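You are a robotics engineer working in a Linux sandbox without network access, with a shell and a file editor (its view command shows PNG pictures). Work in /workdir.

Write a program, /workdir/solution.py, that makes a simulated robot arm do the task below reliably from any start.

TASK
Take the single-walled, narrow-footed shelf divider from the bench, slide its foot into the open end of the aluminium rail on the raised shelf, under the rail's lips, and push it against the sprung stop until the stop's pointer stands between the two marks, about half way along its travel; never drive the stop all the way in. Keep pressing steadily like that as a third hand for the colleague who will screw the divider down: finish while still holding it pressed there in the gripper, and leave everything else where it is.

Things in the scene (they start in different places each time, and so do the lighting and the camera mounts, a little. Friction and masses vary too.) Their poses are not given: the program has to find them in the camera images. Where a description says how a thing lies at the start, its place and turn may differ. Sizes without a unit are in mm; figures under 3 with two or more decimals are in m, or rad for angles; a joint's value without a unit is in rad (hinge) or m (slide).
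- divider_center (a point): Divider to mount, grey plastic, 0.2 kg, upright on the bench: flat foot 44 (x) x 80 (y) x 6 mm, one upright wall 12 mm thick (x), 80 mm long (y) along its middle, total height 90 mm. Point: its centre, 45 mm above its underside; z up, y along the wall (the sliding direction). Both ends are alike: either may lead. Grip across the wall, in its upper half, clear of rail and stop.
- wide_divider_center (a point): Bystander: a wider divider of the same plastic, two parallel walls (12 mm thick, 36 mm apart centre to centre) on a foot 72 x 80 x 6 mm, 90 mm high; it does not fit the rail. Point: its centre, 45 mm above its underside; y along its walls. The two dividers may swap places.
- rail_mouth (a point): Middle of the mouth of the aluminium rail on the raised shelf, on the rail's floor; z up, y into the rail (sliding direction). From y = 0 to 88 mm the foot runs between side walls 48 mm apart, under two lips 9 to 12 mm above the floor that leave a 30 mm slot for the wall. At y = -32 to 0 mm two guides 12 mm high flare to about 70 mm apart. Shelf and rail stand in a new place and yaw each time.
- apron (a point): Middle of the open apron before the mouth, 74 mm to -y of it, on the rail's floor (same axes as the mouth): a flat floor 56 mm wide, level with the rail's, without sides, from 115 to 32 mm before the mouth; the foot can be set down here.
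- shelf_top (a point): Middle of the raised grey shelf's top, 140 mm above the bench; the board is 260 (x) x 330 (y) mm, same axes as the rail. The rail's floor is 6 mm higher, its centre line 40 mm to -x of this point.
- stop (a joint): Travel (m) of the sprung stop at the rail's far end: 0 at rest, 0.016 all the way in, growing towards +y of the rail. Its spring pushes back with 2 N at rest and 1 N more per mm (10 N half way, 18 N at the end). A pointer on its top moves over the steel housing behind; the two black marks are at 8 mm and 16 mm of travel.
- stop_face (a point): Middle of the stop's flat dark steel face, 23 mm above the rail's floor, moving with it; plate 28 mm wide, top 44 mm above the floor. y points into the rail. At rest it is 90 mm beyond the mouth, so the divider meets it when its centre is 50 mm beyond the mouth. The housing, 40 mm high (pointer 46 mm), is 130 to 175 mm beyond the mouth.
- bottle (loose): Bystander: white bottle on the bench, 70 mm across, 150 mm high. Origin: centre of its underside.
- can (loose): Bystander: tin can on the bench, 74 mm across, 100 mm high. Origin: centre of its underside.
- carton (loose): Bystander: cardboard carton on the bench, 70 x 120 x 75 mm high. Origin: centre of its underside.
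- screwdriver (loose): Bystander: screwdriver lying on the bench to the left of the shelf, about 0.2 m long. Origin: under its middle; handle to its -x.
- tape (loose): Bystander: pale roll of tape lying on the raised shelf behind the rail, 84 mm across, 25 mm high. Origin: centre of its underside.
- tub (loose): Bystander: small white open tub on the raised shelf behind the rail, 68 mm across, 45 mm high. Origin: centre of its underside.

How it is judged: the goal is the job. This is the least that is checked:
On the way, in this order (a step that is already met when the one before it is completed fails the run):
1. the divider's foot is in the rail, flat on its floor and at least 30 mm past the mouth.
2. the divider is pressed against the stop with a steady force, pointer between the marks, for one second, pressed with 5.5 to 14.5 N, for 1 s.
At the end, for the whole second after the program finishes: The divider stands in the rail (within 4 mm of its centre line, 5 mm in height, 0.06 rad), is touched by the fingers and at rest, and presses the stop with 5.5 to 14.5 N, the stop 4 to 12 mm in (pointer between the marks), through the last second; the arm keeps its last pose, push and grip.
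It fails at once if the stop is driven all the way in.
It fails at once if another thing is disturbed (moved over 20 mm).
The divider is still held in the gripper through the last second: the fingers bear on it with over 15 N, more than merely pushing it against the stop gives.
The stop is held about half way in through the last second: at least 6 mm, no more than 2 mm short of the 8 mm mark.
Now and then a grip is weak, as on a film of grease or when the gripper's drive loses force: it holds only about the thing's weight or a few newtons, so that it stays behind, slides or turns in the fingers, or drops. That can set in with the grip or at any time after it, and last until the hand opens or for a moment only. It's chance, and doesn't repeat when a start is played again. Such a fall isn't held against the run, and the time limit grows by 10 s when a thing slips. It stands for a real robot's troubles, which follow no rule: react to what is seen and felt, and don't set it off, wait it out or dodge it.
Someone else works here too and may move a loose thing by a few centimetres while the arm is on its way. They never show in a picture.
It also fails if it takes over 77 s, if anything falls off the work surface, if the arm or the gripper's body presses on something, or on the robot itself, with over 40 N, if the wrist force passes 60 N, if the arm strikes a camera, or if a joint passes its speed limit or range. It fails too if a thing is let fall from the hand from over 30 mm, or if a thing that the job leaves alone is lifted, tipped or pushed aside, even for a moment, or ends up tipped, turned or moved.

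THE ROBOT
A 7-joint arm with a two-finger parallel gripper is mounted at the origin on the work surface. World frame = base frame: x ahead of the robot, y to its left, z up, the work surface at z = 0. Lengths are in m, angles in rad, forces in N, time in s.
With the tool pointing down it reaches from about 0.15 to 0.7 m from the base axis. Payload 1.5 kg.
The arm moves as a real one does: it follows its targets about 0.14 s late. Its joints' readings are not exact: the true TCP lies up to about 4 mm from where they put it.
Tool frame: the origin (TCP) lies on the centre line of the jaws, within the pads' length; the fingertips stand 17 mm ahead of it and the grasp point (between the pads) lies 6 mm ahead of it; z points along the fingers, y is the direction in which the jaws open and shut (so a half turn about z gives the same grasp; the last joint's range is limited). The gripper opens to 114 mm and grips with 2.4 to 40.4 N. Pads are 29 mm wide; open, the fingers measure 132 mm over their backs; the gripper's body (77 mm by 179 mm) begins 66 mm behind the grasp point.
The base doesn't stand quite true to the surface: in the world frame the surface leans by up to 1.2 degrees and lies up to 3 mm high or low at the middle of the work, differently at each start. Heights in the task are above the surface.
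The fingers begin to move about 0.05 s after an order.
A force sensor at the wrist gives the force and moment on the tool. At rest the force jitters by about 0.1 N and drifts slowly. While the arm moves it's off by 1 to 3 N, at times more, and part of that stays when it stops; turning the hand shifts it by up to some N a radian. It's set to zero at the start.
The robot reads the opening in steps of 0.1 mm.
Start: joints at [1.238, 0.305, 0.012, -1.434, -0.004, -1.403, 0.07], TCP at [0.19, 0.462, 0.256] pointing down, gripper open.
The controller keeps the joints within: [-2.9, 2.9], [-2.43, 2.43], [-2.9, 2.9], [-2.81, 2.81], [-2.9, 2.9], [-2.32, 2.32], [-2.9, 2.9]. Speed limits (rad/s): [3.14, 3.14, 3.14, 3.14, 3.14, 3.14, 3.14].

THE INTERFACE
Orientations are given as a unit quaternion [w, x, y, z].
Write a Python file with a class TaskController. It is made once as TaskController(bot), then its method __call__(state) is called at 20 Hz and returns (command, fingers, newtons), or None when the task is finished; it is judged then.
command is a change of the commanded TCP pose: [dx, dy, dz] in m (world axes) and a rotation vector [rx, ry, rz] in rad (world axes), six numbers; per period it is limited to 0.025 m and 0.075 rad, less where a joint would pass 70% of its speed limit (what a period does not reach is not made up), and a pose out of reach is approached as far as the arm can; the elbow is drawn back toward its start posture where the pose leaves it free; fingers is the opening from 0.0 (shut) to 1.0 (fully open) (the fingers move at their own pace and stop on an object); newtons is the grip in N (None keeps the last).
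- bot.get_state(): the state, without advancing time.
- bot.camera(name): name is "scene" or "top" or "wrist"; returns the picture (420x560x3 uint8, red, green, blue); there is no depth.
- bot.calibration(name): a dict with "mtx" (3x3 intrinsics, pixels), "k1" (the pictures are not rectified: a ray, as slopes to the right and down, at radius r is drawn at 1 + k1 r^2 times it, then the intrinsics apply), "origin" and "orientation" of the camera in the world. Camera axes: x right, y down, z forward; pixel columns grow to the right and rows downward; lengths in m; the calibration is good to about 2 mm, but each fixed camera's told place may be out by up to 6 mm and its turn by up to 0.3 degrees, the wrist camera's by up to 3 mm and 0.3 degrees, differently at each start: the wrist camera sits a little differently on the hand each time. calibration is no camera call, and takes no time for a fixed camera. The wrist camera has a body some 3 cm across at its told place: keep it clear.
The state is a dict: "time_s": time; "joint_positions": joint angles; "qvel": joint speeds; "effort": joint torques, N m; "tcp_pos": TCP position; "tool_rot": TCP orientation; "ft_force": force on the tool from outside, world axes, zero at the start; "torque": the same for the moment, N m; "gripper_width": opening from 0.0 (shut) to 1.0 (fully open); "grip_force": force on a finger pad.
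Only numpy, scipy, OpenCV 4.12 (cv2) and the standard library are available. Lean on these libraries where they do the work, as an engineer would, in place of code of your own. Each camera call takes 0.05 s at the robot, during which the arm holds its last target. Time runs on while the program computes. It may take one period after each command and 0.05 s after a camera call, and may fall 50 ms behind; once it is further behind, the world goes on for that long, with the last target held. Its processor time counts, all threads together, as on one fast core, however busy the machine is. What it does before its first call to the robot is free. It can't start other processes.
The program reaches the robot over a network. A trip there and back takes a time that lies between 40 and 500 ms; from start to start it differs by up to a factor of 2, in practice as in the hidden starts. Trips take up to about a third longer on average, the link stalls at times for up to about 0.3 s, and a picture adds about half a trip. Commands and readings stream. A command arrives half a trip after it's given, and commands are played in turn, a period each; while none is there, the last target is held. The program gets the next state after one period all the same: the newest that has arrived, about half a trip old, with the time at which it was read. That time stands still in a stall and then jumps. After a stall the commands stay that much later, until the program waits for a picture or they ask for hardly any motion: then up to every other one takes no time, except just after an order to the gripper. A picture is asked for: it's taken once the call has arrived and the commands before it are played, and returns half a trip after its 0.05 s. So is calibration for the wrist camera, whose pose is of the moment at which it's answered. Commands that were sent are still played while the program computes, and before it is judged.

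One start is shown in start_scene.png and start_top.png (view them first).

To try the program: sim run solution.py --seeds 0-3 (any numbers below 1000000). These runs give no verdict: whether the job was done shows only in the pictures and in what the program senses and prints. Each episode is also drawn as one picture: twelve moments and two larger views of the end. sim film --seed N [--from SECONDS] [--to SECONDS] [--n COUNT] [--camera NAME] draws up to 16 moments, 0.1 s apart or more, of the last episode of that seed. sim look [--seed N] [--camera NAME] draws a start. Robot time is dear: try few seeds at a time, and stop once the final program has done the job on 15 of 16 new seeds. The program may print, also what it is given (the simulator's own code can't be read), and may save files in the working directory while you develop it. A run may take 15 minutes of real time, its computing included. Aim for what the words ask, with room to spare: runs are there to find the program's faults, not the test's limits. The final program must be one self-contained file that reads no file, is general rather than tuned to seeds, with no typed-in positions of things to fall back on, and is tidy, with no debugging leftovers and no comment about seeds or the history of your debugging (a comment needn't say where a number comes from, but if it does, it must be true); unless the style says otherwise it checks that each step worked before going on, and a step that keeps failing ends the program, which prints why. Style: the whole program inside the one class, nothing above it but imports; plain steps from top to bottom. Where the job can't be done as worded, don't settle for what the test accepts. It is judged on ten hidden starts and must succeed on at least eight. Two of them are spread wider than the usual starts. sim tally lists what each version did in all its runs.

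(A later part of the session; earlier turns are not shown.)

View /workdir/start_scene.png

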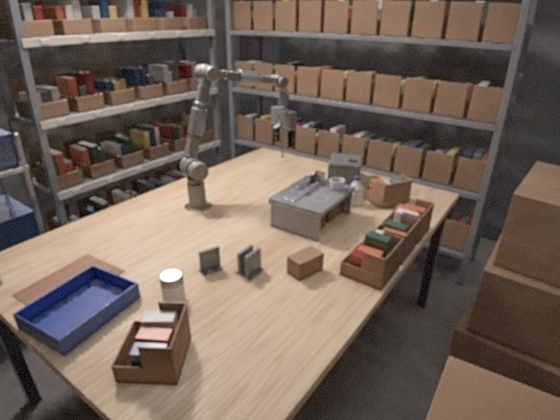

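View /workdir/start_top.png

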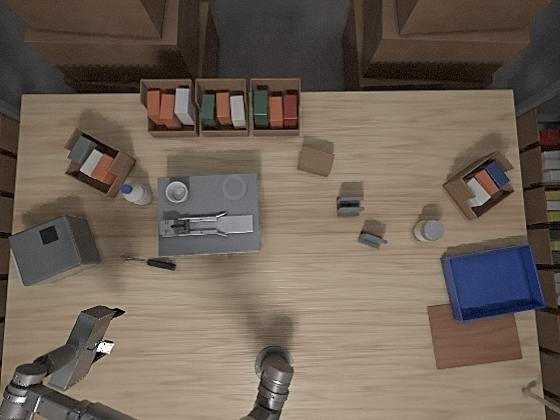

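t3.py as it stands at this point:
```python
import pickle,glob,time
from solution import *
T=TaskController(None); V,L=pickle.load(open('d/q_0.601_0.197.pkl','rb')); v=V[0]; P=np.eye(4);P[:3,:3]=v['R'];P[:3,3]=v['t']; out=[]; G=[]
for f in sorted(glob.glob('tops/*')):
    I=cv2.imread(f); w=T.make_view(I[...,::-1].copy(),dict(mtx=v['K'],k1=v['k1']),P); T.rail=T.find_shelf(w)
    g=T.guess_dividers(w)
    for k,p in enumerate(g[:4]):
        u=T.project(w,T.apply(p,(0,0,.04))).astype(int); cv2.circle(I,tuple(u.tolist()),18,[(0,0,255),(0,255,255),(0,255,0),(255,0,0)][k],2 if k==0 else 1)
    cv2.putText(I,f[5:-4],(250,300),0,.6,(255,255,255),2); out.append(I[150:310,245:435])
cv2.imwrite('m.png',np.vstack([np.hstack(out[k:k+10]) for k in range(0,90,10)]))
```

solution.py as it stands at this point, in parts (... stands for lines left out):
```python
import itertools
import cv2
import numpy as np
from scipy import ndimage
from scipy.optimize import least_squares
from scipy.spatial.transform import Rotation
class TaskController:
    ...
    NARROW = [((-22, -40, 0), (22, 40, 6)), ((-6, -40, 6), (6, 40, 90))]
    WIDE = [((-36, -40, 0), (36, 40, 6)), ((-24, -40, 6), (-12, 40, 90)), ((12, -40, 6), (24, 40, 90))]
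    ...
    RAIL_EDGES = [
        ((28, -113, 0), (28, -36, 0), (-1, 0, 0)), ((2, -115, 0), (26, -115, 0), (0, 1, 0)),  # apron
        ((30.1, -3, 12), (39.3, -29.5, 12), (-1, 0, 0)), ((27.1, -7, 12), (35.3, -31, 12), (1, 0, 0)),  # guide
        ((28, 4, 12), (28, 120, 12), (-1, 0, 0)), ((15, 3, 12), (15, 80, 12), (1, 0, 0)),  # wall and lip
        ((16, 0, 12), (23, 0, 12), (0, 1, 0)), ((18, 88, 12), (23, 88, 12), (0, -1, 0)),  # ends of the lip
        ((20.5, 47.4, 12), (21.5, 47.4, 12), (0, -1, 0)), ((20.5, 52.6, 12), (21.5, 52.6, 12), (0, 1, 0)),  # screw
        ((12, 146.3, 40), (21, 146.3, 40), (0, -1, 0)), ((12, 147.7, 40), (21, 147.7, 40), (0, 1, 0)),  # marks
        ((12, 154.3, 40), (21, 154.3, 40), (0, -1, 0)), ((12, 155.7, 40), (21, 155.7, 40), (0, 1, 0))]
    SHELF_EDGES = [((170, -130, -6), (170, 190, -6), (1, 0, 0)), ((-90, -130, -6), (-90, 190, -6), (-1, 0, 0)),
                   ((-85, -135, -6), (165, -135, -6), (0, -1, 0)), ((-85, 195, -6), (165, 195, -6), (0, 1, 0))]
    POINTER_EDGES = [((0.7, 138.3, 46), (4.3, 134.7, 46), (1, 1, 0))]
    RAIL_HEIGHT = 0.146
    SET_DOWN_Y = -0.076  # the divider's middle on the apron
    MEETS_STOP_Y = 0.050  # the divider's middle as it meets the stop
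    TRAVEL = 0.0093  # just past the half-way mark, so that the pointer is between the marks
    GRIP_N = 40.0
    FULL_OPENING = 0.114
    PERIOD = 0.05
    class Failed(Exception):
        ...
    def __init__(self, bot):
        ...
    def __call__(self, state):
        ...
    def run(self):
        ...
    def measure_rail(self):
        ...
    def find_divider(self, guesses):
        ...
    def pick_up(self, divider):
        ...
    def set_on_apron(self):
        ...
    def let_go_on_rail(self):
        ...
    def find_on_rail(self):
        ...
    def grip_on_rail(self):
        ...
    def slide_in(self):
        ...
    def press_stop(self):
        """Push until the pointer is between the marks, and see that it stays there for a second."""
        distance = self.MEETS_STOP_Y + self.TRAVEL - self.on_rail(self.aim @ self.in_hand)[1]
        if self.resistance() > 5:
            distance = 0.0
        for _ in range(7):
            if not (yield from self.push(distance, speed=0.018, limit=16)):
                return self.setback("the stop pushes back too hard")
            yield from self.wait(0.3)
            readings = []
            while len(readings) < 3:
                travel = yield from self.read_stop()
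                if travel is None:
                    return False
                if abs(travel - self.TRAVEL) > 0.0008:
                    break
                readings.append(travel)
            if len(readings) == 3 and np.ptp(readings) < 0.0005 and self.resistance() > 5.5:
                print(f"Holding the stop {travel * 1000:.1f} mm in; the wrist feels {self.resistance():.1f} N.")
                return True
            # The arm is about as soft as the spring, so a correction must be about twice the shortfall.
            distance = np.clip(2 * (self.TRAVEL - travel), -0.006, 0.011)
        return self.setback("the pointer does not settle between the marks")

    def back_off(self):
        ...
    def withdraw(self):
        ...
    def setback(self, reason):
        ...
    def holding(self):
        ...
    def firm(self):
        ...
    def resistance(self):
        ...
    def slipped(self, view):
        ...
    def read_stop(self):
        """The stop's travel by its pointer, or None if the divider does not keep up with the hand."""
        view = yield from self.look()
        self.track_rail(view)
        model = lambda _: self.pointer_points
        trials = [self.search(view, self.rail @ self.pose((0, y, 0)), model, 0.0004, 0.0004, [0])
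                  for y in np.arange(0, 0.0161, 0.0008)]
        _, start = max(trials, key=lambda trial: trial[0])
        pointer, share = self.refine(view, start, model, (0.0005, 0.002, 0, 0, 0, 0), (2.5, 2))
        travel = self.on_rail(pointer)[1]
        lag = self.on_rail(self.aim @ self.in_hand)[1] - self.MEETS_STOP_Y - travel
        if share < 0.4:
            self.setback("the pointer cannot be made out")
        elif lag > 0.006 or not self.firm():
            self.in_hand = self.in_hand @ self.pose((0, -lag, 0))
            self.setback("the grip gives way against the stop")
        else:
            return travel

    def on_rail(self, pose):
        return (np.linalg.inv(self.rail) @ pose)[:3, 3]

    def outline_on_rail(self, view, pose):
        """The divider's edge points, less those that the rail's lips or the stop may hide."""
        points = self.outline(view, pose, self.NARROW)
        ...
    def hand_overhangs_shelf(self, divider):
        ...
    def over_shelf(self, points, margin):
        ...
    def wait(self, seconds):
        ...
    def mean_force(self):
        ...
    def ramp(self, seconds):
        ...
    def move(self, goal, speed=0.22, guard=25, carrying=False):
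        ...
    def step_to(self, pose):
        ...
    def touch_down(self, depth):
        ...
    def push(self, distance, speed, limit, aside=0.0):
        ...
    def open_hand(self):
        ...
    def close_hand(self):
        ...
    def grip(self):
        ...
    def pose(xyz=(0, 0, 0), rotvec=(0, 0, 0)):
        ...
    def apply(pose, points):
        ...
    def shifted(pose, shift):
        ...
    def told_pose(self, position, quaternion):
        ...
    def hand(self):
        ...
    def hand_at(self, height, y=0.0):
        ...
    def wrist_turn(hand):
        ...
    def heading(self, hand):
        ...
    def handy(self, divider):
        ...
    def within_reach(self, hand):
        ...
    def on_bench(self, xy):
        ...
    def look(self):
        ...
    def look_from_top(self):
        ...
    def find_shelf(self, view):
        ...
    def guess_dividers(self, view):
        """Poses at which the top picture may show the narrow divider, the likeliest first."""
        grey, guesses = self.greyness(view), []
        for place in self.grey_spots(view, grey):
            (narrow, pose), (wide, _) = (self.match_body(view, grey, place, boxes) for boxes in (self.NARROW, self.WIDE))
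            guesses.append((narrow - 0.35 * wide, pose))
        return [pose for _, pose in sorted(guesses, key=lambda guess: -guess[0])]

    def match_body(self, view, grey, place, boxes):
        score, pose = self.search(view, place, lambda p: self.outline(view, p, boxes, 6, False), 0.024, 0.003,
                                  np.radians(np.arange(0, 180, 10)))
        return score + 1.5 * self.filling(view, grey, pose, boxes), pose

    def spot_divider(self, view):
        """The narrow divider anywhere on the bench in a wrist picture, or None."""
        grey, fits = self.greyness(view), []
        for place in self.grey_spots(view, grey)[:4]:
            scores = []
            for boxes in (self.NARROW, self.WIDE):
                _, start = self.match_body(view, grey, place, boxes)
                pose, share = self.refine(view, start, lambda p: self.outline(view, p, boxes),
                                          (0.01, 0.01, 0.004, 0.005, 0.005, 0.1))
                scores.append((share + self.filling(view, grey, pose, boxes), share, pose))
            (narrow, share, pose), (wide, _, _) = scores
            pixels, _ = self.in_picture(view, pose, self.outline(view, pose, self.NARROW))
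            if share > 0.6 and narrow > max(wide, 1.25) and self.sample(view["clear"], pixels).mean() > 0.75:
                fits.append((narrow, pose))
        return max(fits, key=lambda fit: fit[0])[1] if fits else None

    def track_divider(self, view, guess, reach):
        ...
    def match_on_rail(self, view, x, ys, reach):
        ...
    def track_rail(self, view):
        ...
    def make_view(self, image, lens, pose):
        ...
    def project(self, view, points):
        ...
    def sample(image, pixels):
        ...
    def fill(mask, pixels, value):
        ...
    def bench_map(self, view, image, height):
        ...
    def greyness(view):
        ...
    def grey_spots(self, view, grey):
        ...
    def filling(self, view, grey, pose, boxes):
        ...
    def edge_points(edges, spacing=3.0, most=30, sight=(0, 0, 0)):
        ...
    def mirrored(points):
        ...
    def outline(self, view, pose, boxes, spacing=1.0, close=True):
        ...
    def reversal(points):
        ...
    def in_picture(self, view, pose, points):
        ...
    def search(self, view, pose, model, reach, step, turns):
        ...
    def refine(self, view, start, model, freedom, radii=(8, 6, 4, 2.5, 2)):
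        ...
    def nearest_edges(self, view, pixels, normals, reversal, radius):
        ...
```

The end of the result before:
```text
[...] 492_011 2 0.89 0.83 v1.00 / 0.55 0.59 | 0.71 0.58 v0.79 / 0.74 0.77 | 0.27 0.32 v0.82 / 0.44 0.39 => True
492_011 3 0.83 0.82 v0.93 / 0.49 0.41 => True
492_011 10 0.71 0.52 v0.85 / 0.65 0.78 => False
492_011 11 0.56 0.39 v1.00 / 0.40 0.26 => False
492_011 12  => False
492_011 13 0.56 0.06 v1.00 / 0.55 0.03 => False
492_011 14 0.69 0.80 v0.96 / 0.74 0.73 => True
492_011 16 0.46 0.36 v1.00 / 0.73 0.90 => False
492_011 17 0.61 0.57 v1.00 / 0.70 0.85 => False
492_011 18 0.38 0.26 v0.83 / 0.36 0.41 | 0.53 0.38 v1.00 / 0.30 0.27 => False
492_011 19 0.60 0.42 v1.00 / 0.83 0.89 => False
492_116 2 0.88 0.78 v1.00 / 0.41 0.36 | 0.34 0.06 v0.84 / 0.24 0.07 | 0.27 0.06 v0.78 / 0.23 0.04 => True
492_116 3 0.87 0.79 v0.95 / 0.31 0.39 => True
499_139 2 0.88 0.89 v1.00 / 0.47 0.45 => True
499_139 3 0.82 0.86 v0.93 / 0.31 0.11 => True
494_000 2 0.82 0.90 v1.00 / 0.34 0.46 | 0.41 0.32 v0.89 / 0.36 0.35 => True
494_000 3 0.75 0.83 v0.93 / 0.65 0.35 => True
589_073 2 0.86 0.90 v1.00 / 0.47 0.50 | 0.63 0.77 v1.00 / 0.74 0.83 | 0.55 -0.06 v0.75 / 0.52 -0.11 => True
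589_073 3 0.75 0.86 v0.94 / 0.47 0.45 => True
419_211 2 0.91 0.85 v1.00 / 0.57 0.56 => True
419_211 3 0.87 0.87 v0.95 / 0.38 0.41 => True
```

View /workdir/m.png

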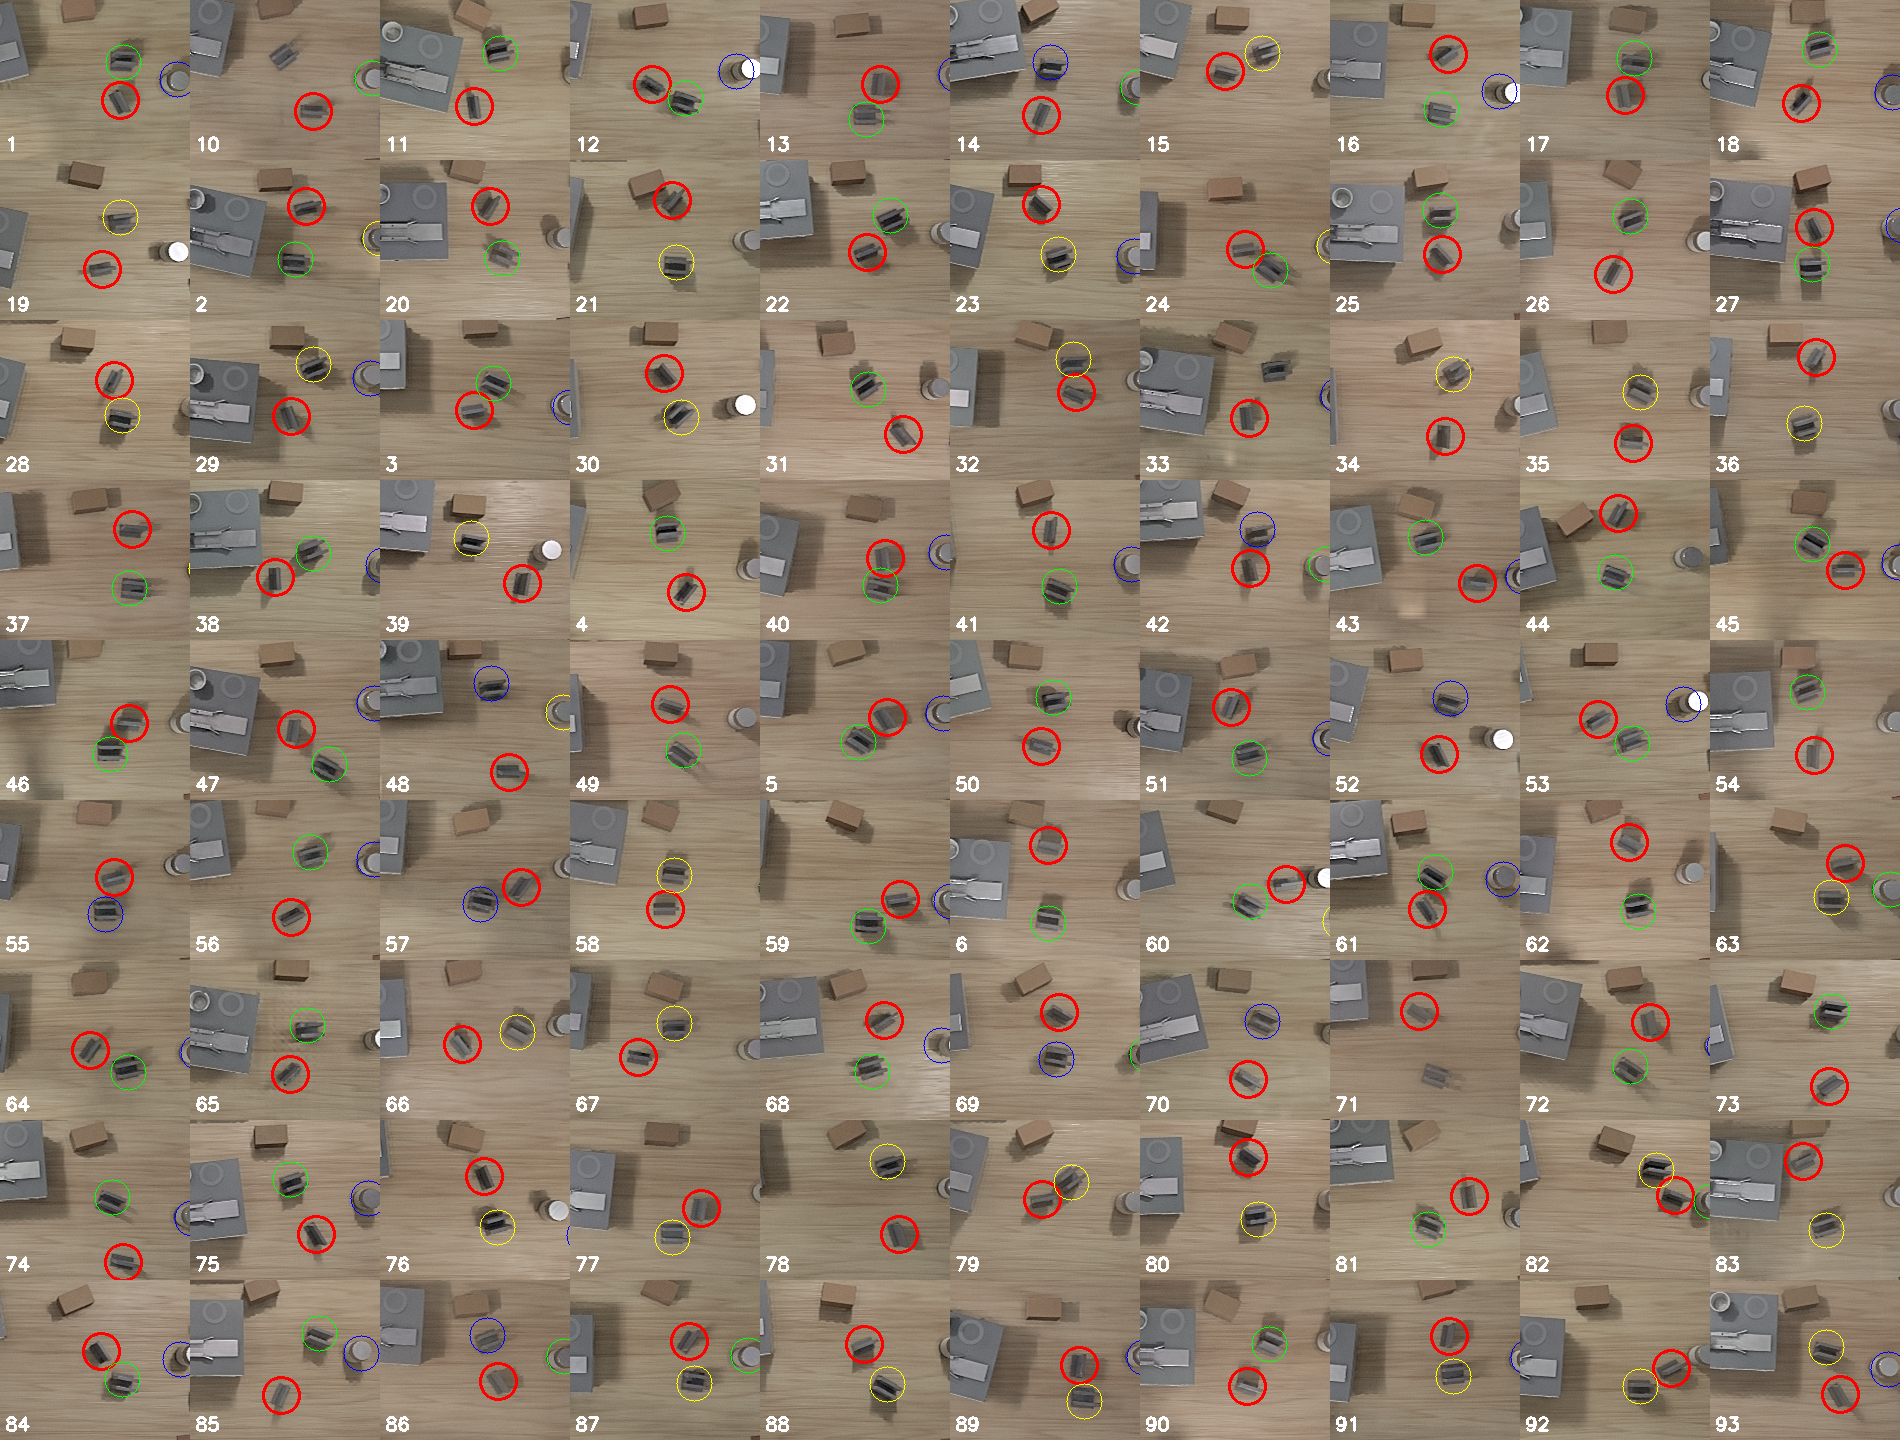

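```bash
cd /workdir; sed -i 's/narrow > max(wide, 1.25)/narrow > max(wide + 0.2, 1.25)/' solution.py
cat > force.py <<'E'
Dev=TaskController
class TaskController(Dev):
    mode=None; done=()
    def __call__(s,st):
        if s.mode and s.opening>0: s.mode=None
        r=super().__call__(s.fake(st))
        if r and s.mode=='drop': return r[0],.16,40
        if r and s.mode: return r[0],r[1],2.4
        return r
    def fake(s,st): return dict(st,grip_force=40.) if s.mode and st['grip_force']>1 else st
    def firm(s): return s.holding() if s.mode else super().firm()
    def once(s,k,m):
        if k not in s.done: s.done+=(k,); s.mode=m; s.p('INJECT',k)
    def set_on_apron(s):
        s.once('drop','drop')
        if s.mode: yield from s.wait(.3)
        return (yield from super().set_on_apron())
    def press_stop(s):
        s.once('press','weak'); return (yield from super().press_stop())
E
cat solution.py devtail.py force.py > dev.py; mv d/r_* old; sim run dev.py --seeds 6 | grep -v -E "drawn|^1 run|printed";  cat d/r_*.txt | grep -v -E "track_rail|spot_"| cut -c1-150
```

```text
seed 6: ran (55.41 s, 1.9 s of it while the program computed)
  peaks (forces smoothed over 0.04 s; joint_speed as a share of its limit): {'wrist_N': 12.43, 'joint_speed': 0.44}
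    log 466_032
    20.1 s: the divider was lost or met something on the way.
    44.9 s: the grip gives way against the stop.
    Holding the stop 9.2 mm in; the wrist feels 12.2 N.
 4.08 look 1 [473.6  66.1 372.  179.7   0.   85.8] err [ 4.7 -0.9  0. ] F [-0.9  0.1  0. ] w 114.0 g 0.0 q7 -1.33 qv 0.034
 4.08      measure_rail 0.94 world [467.3  31.6 152.9   0.6   1.   -2.7] 
 6.34 look 2 [416.  401.4 261.4 180.   -0.  105.9] err [-1.  -0.6  0.4] F [-1.7  0.3  0.2] w 80.0 g 0.0 q7 -0.99 qv 0.015
11.41 look 3 [ 345.9 -256.   260.8 -180.    -0.    86. ] err [-0.1  0.  -0.2] F [-0.9  0.2  0.1] w 80.0 g 0.0 q7 -2.11 qv 0.015
13.43 look 4 [ 639.6 -264.8  261.3 -180.    -0.    65.9] err [-0.4  0.2  0.3] F [ 0.1 -0.2 -0.1] w 80.0 g 0.0 q7 -1.49 qv 0.033
15.26 look 5 [ 632.  -262.1  129.4 -179.     0.1   78. ] err [ 0.4 -0.6 -0. ] F [-0.1  0.2 -0. ] w 46.0 g 0.0 q7 -1.68 qv 0.010
15.26      track_divider 0.75 onrail [ 176.8 -285.1 -146.1    0.7   -0.2  171.4] 
17.72 look 6 [ 629.7 -259.3   72.4 -178.7    0.3   78.7] err [-0.   0.4 -0.5] F [-0.3  0.1  0. ] w 46.0 g 0.0 q7 -1.68 qv 0.006
17.72      track_divider 0.77 onrail [ 177.6 -284.7 -146.1   -0.9    0.1   -8.3] 
18.77 look 7 [ 629.5 -259.3   72.2 -178.7    0.3   78.8] err [-0.2  0.  -0.3] F [-1.5  0.8  2.9] w 11.8 g 40.0 q7 -1.67 qv 0.004
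18.77      grip 0.79 onrail [ 178.  -284.7 -146.5   -0.7    0.3   -8.5] 
19.84 look 8 [ 629.3 -259.1   87.2 -178.6    0.3   78.7] err [-0.2  0.1  0.1] F [-0.2  0.2 -2. ] w 11.8 g 40.0 q7 -1.67 qv 0.012
19.84 INJECT drop
20.14 SETBACK the divider was lost or met something on the way
22.96 look 9 [ 632.7 -263.9  262.2 -179.1   -0.6   87.2] err [ 0.  -1.7  0.3] F [-0.8  0.6 -0.3] w 80.0 g 0.0 q7 -1.82 qv 0.021
24.77 look 10 [ 627.3 -256.6  129.9 -178.9    0.1   79. ] err [0.4 1.4 0.6] F [-0.5  0.1  0.1] w 46.0 g 0.0 q7 -1.68 qv 0.003
24.77      track_divider 0.80 onrail [ 175.  -282.  -146.     0.8   -0.2  171.9] 
27.11 look 11 [ 626.5 -256.1   72.7 -178.7    0.3   79.2] err [-0.   0.1 -0.4] F [-0.3  0.2  0.2] w 46.0 g 0.0 q7 -1.67 qv 0.001
27.11      track_divider 0.69 onrail [ 175.9 -282.2 -146.3   -0.8   -0.2   -7.2] 
28.52 look 12 [ 626.7 -256.1   72.7 -178.8    0.4   79. ] err [ 0.2 -0.  -0.1] F [-0.1 -0.2 -0. ] w 11.8 g 40.0 q7 -1.67 qv 0.015
28.52      grip 0.92 onrail [ 174.9 -282.1 -146.7   -0.8    0.1   -8.4] 
29.58 look 13 [ 626.1 -255.9   87.1 -178.7    0.3   79.3] err [-0.5  0.2 -0.6] F [-0.2  0.3 -2. ] w 11.8 g 40.0 q7 -1.67 qv 0.007
32.59 look 14 [ 464.6  -45.9  264.5 -179.1   -0.5   87.2] err [ 0.4 -0.5  0.4] F [-0.8  0.3 -1.9] w 11.8 g 40.0 q7 -1.54 qv 0.018
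35.75 look 15 [ 461.2  -43.2  217.8 -179.    -0.6   87.3] err [-0.6  0.3 -0.3] F [-0.7  0.3 -0.1] w 36.1 g 0.0 q7 -1.55 qv 0.006
35.75      match_on_rail 0.67 world [462.2 -42.5 151.2   0.5   1.   -1.9] 
36.66 look 16 [ 462.2  -43.2  217.6 -179.    -0.5   88.1] err [ 0.2 -0.   0.3] F [-0.8  0.2 -0. ] w 36.1 g 0.0 q7 -1.57 qv 0.004
37.82 look 17 [ 462.3  -43.2  217.7 -179.1   -0.5   88. ] err [ 0.1 -0.   0.1] F [-0.6  0.1 -0. ] w 11.8 g 39.9 q7 -1.57 qv 0.004
37.82      grip 0.90 onrail [ -0.3 -76.1  -0.8  -0.   -0.    0.7] 
39.43 look 18 [ 464.5  -16.8  217.7 -179.    -0.5   87.5] err [ 0.6  0.4 -0.2] F [-0.7 -0.7  1.5] w 11.8 g 39.9 q7 -1.50 qv 0.012
42.69 look 19 [ 468.1   75.7  218.  -179.    -0.6   87.2] err [-0.3 -1.1  0.7] F [-0.5 -0.3  2.3] w 11.8 g 39.9 q7 -1.30 qv 0.010
42.69 INJECT press
44.92 look 20 [ 468.8   92.6  217.8 -179.    -0.6   87.3] err [-0.   1.2 -0.4] F [0.8 0.5 0.1] w 11.9 g 2.4 q7 -1.27 qv 0.005
44.92      read_stop 1.00 onrail [-0.1  0.1  0.   0.   0.  -0. ] 
44.92 SETBACK the grip gives way against the stop
46.69 look 21 [ 467.8   79.8  217.4 -178.9   -0.6   87.4] err [-0.5 -0.9 -0.2] F [-0.8  0.4 -0.1] w 36.1 g 0.0 q7 -1.30 qv 0.007
47.76 look 22 [ 469.7   69.9  218.4 -179.1   -0.6   87.5] err [0.1 0.7 0.4] F [-0.7  0.4 -0. ] w 36.1 g 0.0 q7 -1.32 qv 0.004
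48.92 look 23 [ 469.6   69.4  218.5 -179.    -0.6   87.7] err [-0.1 -0.5  0.1] F [-1.6  0.4  1.5] w 11.8 g 40.0 q7 -1.33 qv 0.002
51.44 look 24 [ 471.7   80.4  219.5 -179.1    0.5   86.7] err [  1.  -11.7  -0. ] F [-1.4 -9.7  4.2] w 11.8 g 40.0 q7 -1.27 qv 0.002
51.44      read_stop 1.00 onrail [ 0.1  6.9  0.   0.   0.  -0. ] 
52.96 look 25 [ 471.8   82.5  219.1 -179.    -0.1   86.8] err [-0.1 -2.8 -0.8] F [ -0.6 -11.9   1.9] w 11.8 g 40.0 q7 -1.28 qv 0.001
52.96      read_stop 1.00 onrail [ 0.1  9.2  0.   0.   0.  -0. ] 
53.48 look 26 [ 471.8   82.5  219.1 -179.    -0.1   86.8] err [ 0.  0. -0.] F [ -0.5 -11.9   1.9] w 11.8 g 40.0 q7 -1.28 qv 0.001
53.48      read_stop 1.00 onrail [ 0.1  9.2  0.  -0.   0.  -0. ] 
53.98 look 27 [ 471.8   82.5  219.  -179.    -0.1   86.8] err [ 0.  0. -0.] F [ -0.5 -11.9   1.8] w 11.8 g 40.0 q7 -1.28 qv 0.001
53.98      read_stop 1.00 onrail [ 0.1  9.2  0.  -0.   0.  -0. ]
```

```bash
cd /workdir; python3 - <<'E'
s=open('solution.py').read()
def rep(a,b):
    global s
    assert s.count(a)==1,a
    s=s.replace(a,b)
rep('''        if self.resistance() > 5:
            distance = 0.0
        for _ in range(7):
            if not (yield from self.push(distance, speed=0.018, limit=16)):
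                return self.setback("the stop pushes back too hard")
''','''        yield from self.push(distance, speed=0.018, limit=7)
        for _ in range(7):
''')
rep('''-0.006, 0.011)
''','''-0.006, 0.011)
            if not (yield from self.push(distance, speed=0.018, limit=16)):
                return self.setback("the stop pushes back too hard")
''')
i=s.index("        if share < 0.4:\n            self.setback(\"the pointer"); j=s.index("    def on_rail")
s=s[:i]+'''        if share < 0.4:
            self.setback("the pointer cannot be made out")
            return None
        slipped = lag > 0.005 or not self.firm()
        if slipped or lag < 0:
            self.in_hand = self.in_hand @ self.pose((0, -lag, 0))
        if slipped:
            self.setback("the grip gives way against the stop")
            return None
        return travel

'''+s[j:]
open('solution.py','w').write(s)
s=open('devtail.py').read()
s+='''    def read_stop(s):
        ih=s.in_hand; r=yield from super().read_stop(); s.p('   LAG',r and round(r*1e3,1),r and round((s.on_rail(s.aim@ih)[1]-.05-r)*1e3,1),round(s.resistance(),1)); return r
'''
open('devtail.py','w').write(s)
E
cat > t6.py <<'E'
import pickle,glob,sys
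from solution import *
for f in glob.glob('d/r_*.pkl')+glob.glob('old/*.pkl'):
  T=TaskController(None); V,L,mount=pickle.load(open(f,'rb')); v=V[0]
  w=T.make_view(v['img'],v['lens'],v['pose']); T.rail=T.find_shelf(w); grey=T.greyness(w); o=[]
  for place in T.grey_spots(w,grey):
    (n,p),(wd,_)=(T.match_body(w,grey,place,B) for B in (T.NARROW,T.WIDE)); o.append((round(float(n-.35*wd),2),round(float(n),2),round(T.filling(w,grey,p,T.NARROW),2),round(float(wd),2),p[:2,3].round(2).tolist()))
  print(f,sorted(o)[::-1][:3])
  if f.startswith('d/'): cv2.imwrite('m.png',cv2.resize(np.hstack([v['img'][120:320,100:460,::-1],np.dstack([grey[120:320,100:460]*255]*3).astype('u1')]),None,fx=2.5,fy=2.5))
E
python3 t6.py
```

View /workdir/m.png

```text
d/r_466_032.pkl [(1.04, 1.31, 0.4, 0.79, [0.42, 0.4]), (0.94, 1.58, 0.57, 1.82, [0.35, -0.26]), (0.9, 1.33, 0.56, 1.23, [0.64, -0.26])]
old/r_578_210.pkl [(1.35, 1.73, 0.7, 1.08, [0.66, -0.28]), (0.95, 1.53, 0.54, 1.68, [0.42, -0.29]), (0.79, 1.02, 0.32, 0.66, [0.33, 0.35])]
old/r_480_208.pkl [(1.44, 1.82, 0.75, 1.1, [0.46, -0.25]), (0.94, 1.5, 0.54, 1.61, [0.39, -0.34]), (0.76, 1.13, 0.48, 1.06, [0.48, -0.56])]
old/r_555_199.pkl [(1.68, 2.09, 0.82, 1.17, [0.62, -0.35]), (0.91, 1.35, 0.57, 1.23, [0.47, -0.62]), (0.88, 1.03, 0.24, 0.42, [0.37, 0.36])]
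old/r_595_146.pkl [(1.25, 1.75, 0.74, 1.44, [0.49, -0.36]), (1.05, 1.28, 0.43, 0.63, [0.34, 0.4]), (0.99, 1.53, 0.53, 1.52, [0.4, -0.25])]
old/r_492_011.pkl [(1.39, 1.73, 0.66, 0.97, [0.41, -0.3]), (1.04, 1.3, 0.4, 0.74, [0.35, 0.4]), (0.72, 0.95, 0.39, 0.65, [0.5, 0.47])]
old/r_492_116.pkl [(1.4, 1.92, 0.73, 1.49, [0.61, -0.23]), (0.87, 1.51, 0.53, 1.84, [0.43, -0.29]), (0.68, 1.05, 0.5, 1.05, [0.42, -0.57])]
old/r_503_015.pkl [(1.31, 1.74, 0.65, 1.23, [0.52, -0.26]), (1.09, 1.4, 0.46, 0.88, [0.38, 0.36]), (0.91, 1.54, 0.55, 1.8, [0.4, -0.26])]
old/r_499_139.pkl [(1.6, 2.0, 0.78, 1.13, [0.36, -0.22]), (1.01, 1.28, 0.39, 0.75, [0.4, 0.42]), (0.83, 1.42, 0.53, 1.68, [0.54, -0.3])]
old/r_466_032.pkl [(1.04, 1.31, 0.4, 0.79, [0.42, 0.4]), (0.94, 1.58, 0.57, 1.82, [0.35, -0.26]), (0.9, 1.33, 0.56, 1.23, [0.64, -0.26])]
old/r_494_000.pkl [(1.55, 1.99, 0.82, 1.25, [0.4, -0.22]), (1.09, 1.35, 0.43, 0.72, [0.39, 0.36]), (1.02, 1.59, 0.56, 1.63, [0.59, -0.32])]
old/r_554_096.pkl [(1.21, 1.7, 0.74, 1.41, [0.43, -0.25]), (0.86, 1.27, 0.55, 1.17, [0.5, -0.59]), (0.86, 1.1, 0.33, 0.68, [0.36, 0.39])]
old/r_589_073.pkl [(1.47, 1.92, 0.75, 1.27, [0.45, -0.26]), (1.04, 1.3, 0.39, 0.72, [0.35, 0.36]), (0.94, 1.62, 0.58, 1.92, [0.58, -0.35])]
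old/r_419_211.pkl [(1.36, 1.75, 0.59, 1.11, [0.37, -0.32]), (0.66, 1.28, 0.44, 1.78, [0.6, -0.35]), (0.6, 0.87, 0.19, 0.76, [0.36, 0.48])]
```

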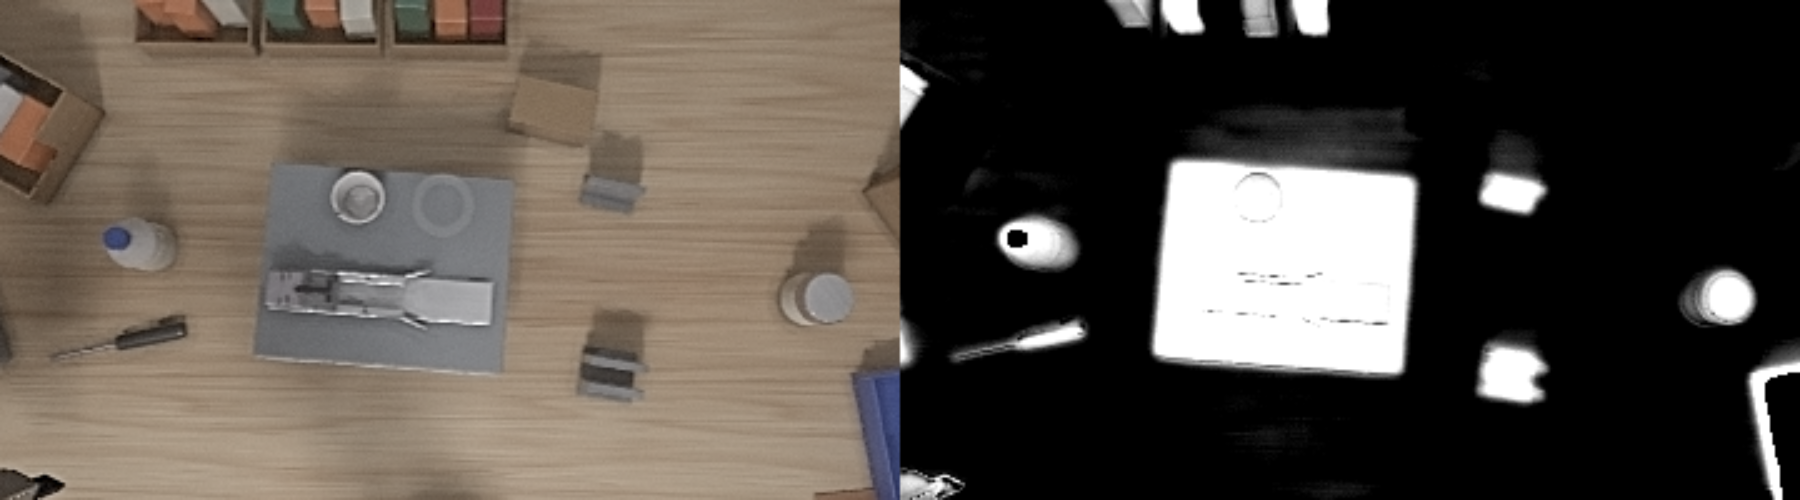

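```bash
cd /workdir; python3 - <<'E'
s=open('solution.py').read()
a=s[s.index("    def match_body"):s.index("    def spot_divider")]
s=s.replace(a,'''    def match_body(self, view, grey, place, boxes):
        """Score and rough pose of a divider near a grey spot. Edges of greyness count most: shadows have none."""
        slope = 0.3 * view["slope"] - 0.2 * np.dstack(np.gradient(cv2.GaussianBlur(grey, (0, 0), 1.0))[::-1])
        score, pose = self.search({**view, "slope": slope}, place, lambda p: self.outline(view, p, boxes, 6, False),
                                  0.024, 0.003, np.radians(np.arange(0, 180, 10)))
        return score + 1.5 * self.filling(view, grey, pose, boxes), pose

''')
open('solution.py','w').write(s)
E
python3 t6.py; python3 t5.py; python3 t3.py
```

View /workdir/m.png

```text
d/r_466_032.pkl [(1.21, 1.64, 0.71, 1.24, [0.63, -0.26]), (0.96, 1.2, 0.42, 0.68, [0.41, 0.41]), (0.86, 1.47, 0.57, 1.75, [0.35, -0.26])]
old/r_578_210.pkl [(1.25, 1.63, 0.68, 1.07, [0.65, -0.28]), (0.88, 1.44, 0.54, 1.59, [0.42, -0.29]), (0.84, 1.2, 0.56, 1.05, [0.5, -0.57])]
old/r_480_208.pkl [(1.4, 1.75, 0.75, 1.0, [0.47, -0.24]), (0.85, 1.31, 0.62, 1.31, [0.49, -0.58]), (0.69, 1.33, 0.47, 1.82, [0.42, -0.35])]
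old/r_555_199.pkl [(1.62, 2.03, 0.82, 1.15, [0.62, -0.35]), (0.89, 1.28, 0.57, 1.12, [0.46, -0.62]), (0.86, 1.46, 0.59, 1.73, [0.4, -0.33])]
old/r_595_146.pkl [(1.5, 1.96, 0.82, 1.34, [0.49, -0.35]), (0.88, 1.14, 0.42, 0.74, [0.34, 0.4]), (0.86, 1.29, 0.57, 1.23, [0.5, -0.56])]
old/r_492_011.pkl [(1.22, 1.64, 0.66, 1.18, [0.41, -0.3]), (0.88, 1.11, 0.4, 0.64, [0.35, 0.4]), (0.61, 1.19, 0.44, 1.64, [0.58, -0.3])]
old/r_492_116.pkl [(1.39, 1.87, 0.73, 1.37, [0.62, -0.23]), (0.88, 1.24, 0.59, 1.03, [0.42, -0.58]), (0.78, 1.41, 0.52, 1.79, [0.4, -0.3])]
old/r_503_015.pkl [(1.53, 1.95, 0.81, 1.19, [0.53, -0.27]), (1.1, 1.35, 0.51, 0.73, [0.38, 0.36]), (0.99, 1.37, 0.62, 1.07, [0.54, -0.58])]
old/r_499_139.pkl [(1.56, 1.94, 0.78, 1.1, [0.36, -0.22]), (0.96, 1.17, 0.42, 0.58, [0.4, 0.43]), (0.79, 1.14, 0.54, 1.01, [0.49, -0.56])]
old/r_466_032.pkl [(1.21, 1.64, 0.71, 1.24, [0.63, -0.26]), (0.96, 1.2, 0.42, 0.68, [0.41, 0.41]), (0.86, 1.47, 0.57, 1.75, [0.35, -0.26])]
old/r_494_000.pkl [(1.53, 1.96, 0.81, 1.21, [0.39, -0.22]), (0.99, 1.22, 0.44, 0.66, [0.39, 0.37]), (0.85, 1.48, 0.56, 1.82, [0.59, -0.31])]
old/r_554_096.pkl [(1.25, 1.71, 0.73, 1.29, [0.43, -0.25]), (0.82, 1.46, 0.55, 1.81, [0.56, -0.28]), (0.8, 1.2, 0.53, 1.14, [0.5, -0.59])]
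old/r_589_073.pkl [(1.39, 1.8, 0.75, 1.19, [0.45, -0.26]), (0.94, 1.17, 0.4, 0.65, [0.36, 0.36]), (0.9, 1.3, 0.62, 1.13, [0.51, -0.55])]
old/r_419_211.pkl [(1.3, 1.63, 0.59, 0.95, [0.37, -0.32]), (0.84, 1.14, 0.53, 0.87, [0.49, -0.6]), (0.67, 1.25, 0.5, 1.67, [0.6, -0.35])]
466_032 2 0.41 0.34 v0.89 / 0.43 0.34 | 0.59 0.42 v1.00 / 0.48 0.26 => False
466_032 3 0.83 0.65 v1.00 / 0.79 0.90 => False
466_032 4 0.80 0.85 v1.00 / 0.41 0.52 => True
466_032 9 0.73 0.85 v1.00 / 0.52 0.55 => True
578_210 2 0.71 0.85 v0.85 / 0.48 0.51 => True
578_210 3 0.83 0.83 v0.95 / 0.49 0.42 => True
480_208 2 0.77 0.78 v0.89 / 0.56 0.51 => True
480_208 3 0.81 0.82 v0.94 / 0.55 0.46 => True
555_199 2 0.55 0.43 v1.00 / 0.82 0.79 | 0.80 0.89 v1.00 / 0.46 0.50 => True
555_199 3 0.89 0.88 v0.95 / 0.43 0.45 => True
595_146 2 0.85 0.50 v0.78 / 0.97 0.78 | 0.93 0.87 v1.00 / 0.45 0.52 => True
595_146 3 0.66 0.50 v0.80 / 0.71 0.66 | 0.86 0.87 v0.94 / 0.44 0.43 => True
492_011 2 0.95 0.83 v1.00 / 0.49 0.61 | 0.74 0.58 v0.84 / 0.79 0.78 => True
492_011 3 0.85 0.83 v0.94 / 0.49 0.40 => True
492_116 2 0.88 0.78 v1.00 / 0.41 0.36 | 0.26 0.08 v0.95 / 0.26 0.08 | 0.21 0.07 v1.00 / 0.35 0.06 => True
492_116 3 0.87 0.79 v0.95 / 0.58 0.50 => True
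503_015 2 0.74 0.81 v1.00 / 0.52 0.39 | 0.52 0.11 v0.91 / 0.59 0.12 => True
503_015 3 0.74 0.85 v0.95 / 0.52 0.42 => True
499_139 2 0.89 0.89 v1.00 / 0.47 0.45 => True
499_139 3 0.82 0.86 v0.93 / 0.42 0.43 => True
466_032 2 0.37 0.40 v1.00 / 0.39 0.34 | 0.55 0.43 v1.00 / 0.50 0.24 => False
466_032 3 0.80 0.65 v1.00 / 0.79 0.90 => False
466_032 4 0.23 0.53 v0.70 / 0.66 0.31 | 0.44 0.48 v0.98 / 0.40 0.46 | 0.48 0.31 v0.83 / 0.45 0.09 => False
466_032 5 0.47 -0.04 v1.00 / 0.30 0.12 => False
494_000 2 0.82 0.90 v1.00 / 0.34 0.46 | 0.38 0.32 v0.89 / 0.31 0.31 => True
494_000 3 0.75 0.83 v0.93 / 0.65 0.35 | 0.28 0.29 v0.88 / 0.31 0.43 => True
554_096 2 0.72 0.57 v1.00 / 0.91 0.88 | 0.75 0.85 v1.00 / 0.37 0.54 => True
554_096 3 0.74 0.83 v0.94 / 0.54 0.43 | 0.76 0.85 v0.75 / 0.78 0.89 => True
589_073 2 0.86 0.89 v1.00 / 0.47 0.50 | 0.67 0.77 v0.86 / 0.74 0.83 | 0.35 0.05 v1.00 / 0.37 -0.07 => True
589_073 3 0.75 0.86 v0.94 / 0.47 0.45 => True
419_211 2 0.91 0.85 v1.00 / 0.57 0.56 => True
419_211 3 0.88 0.87 v0.95 / 0.38 0.41 => True
```

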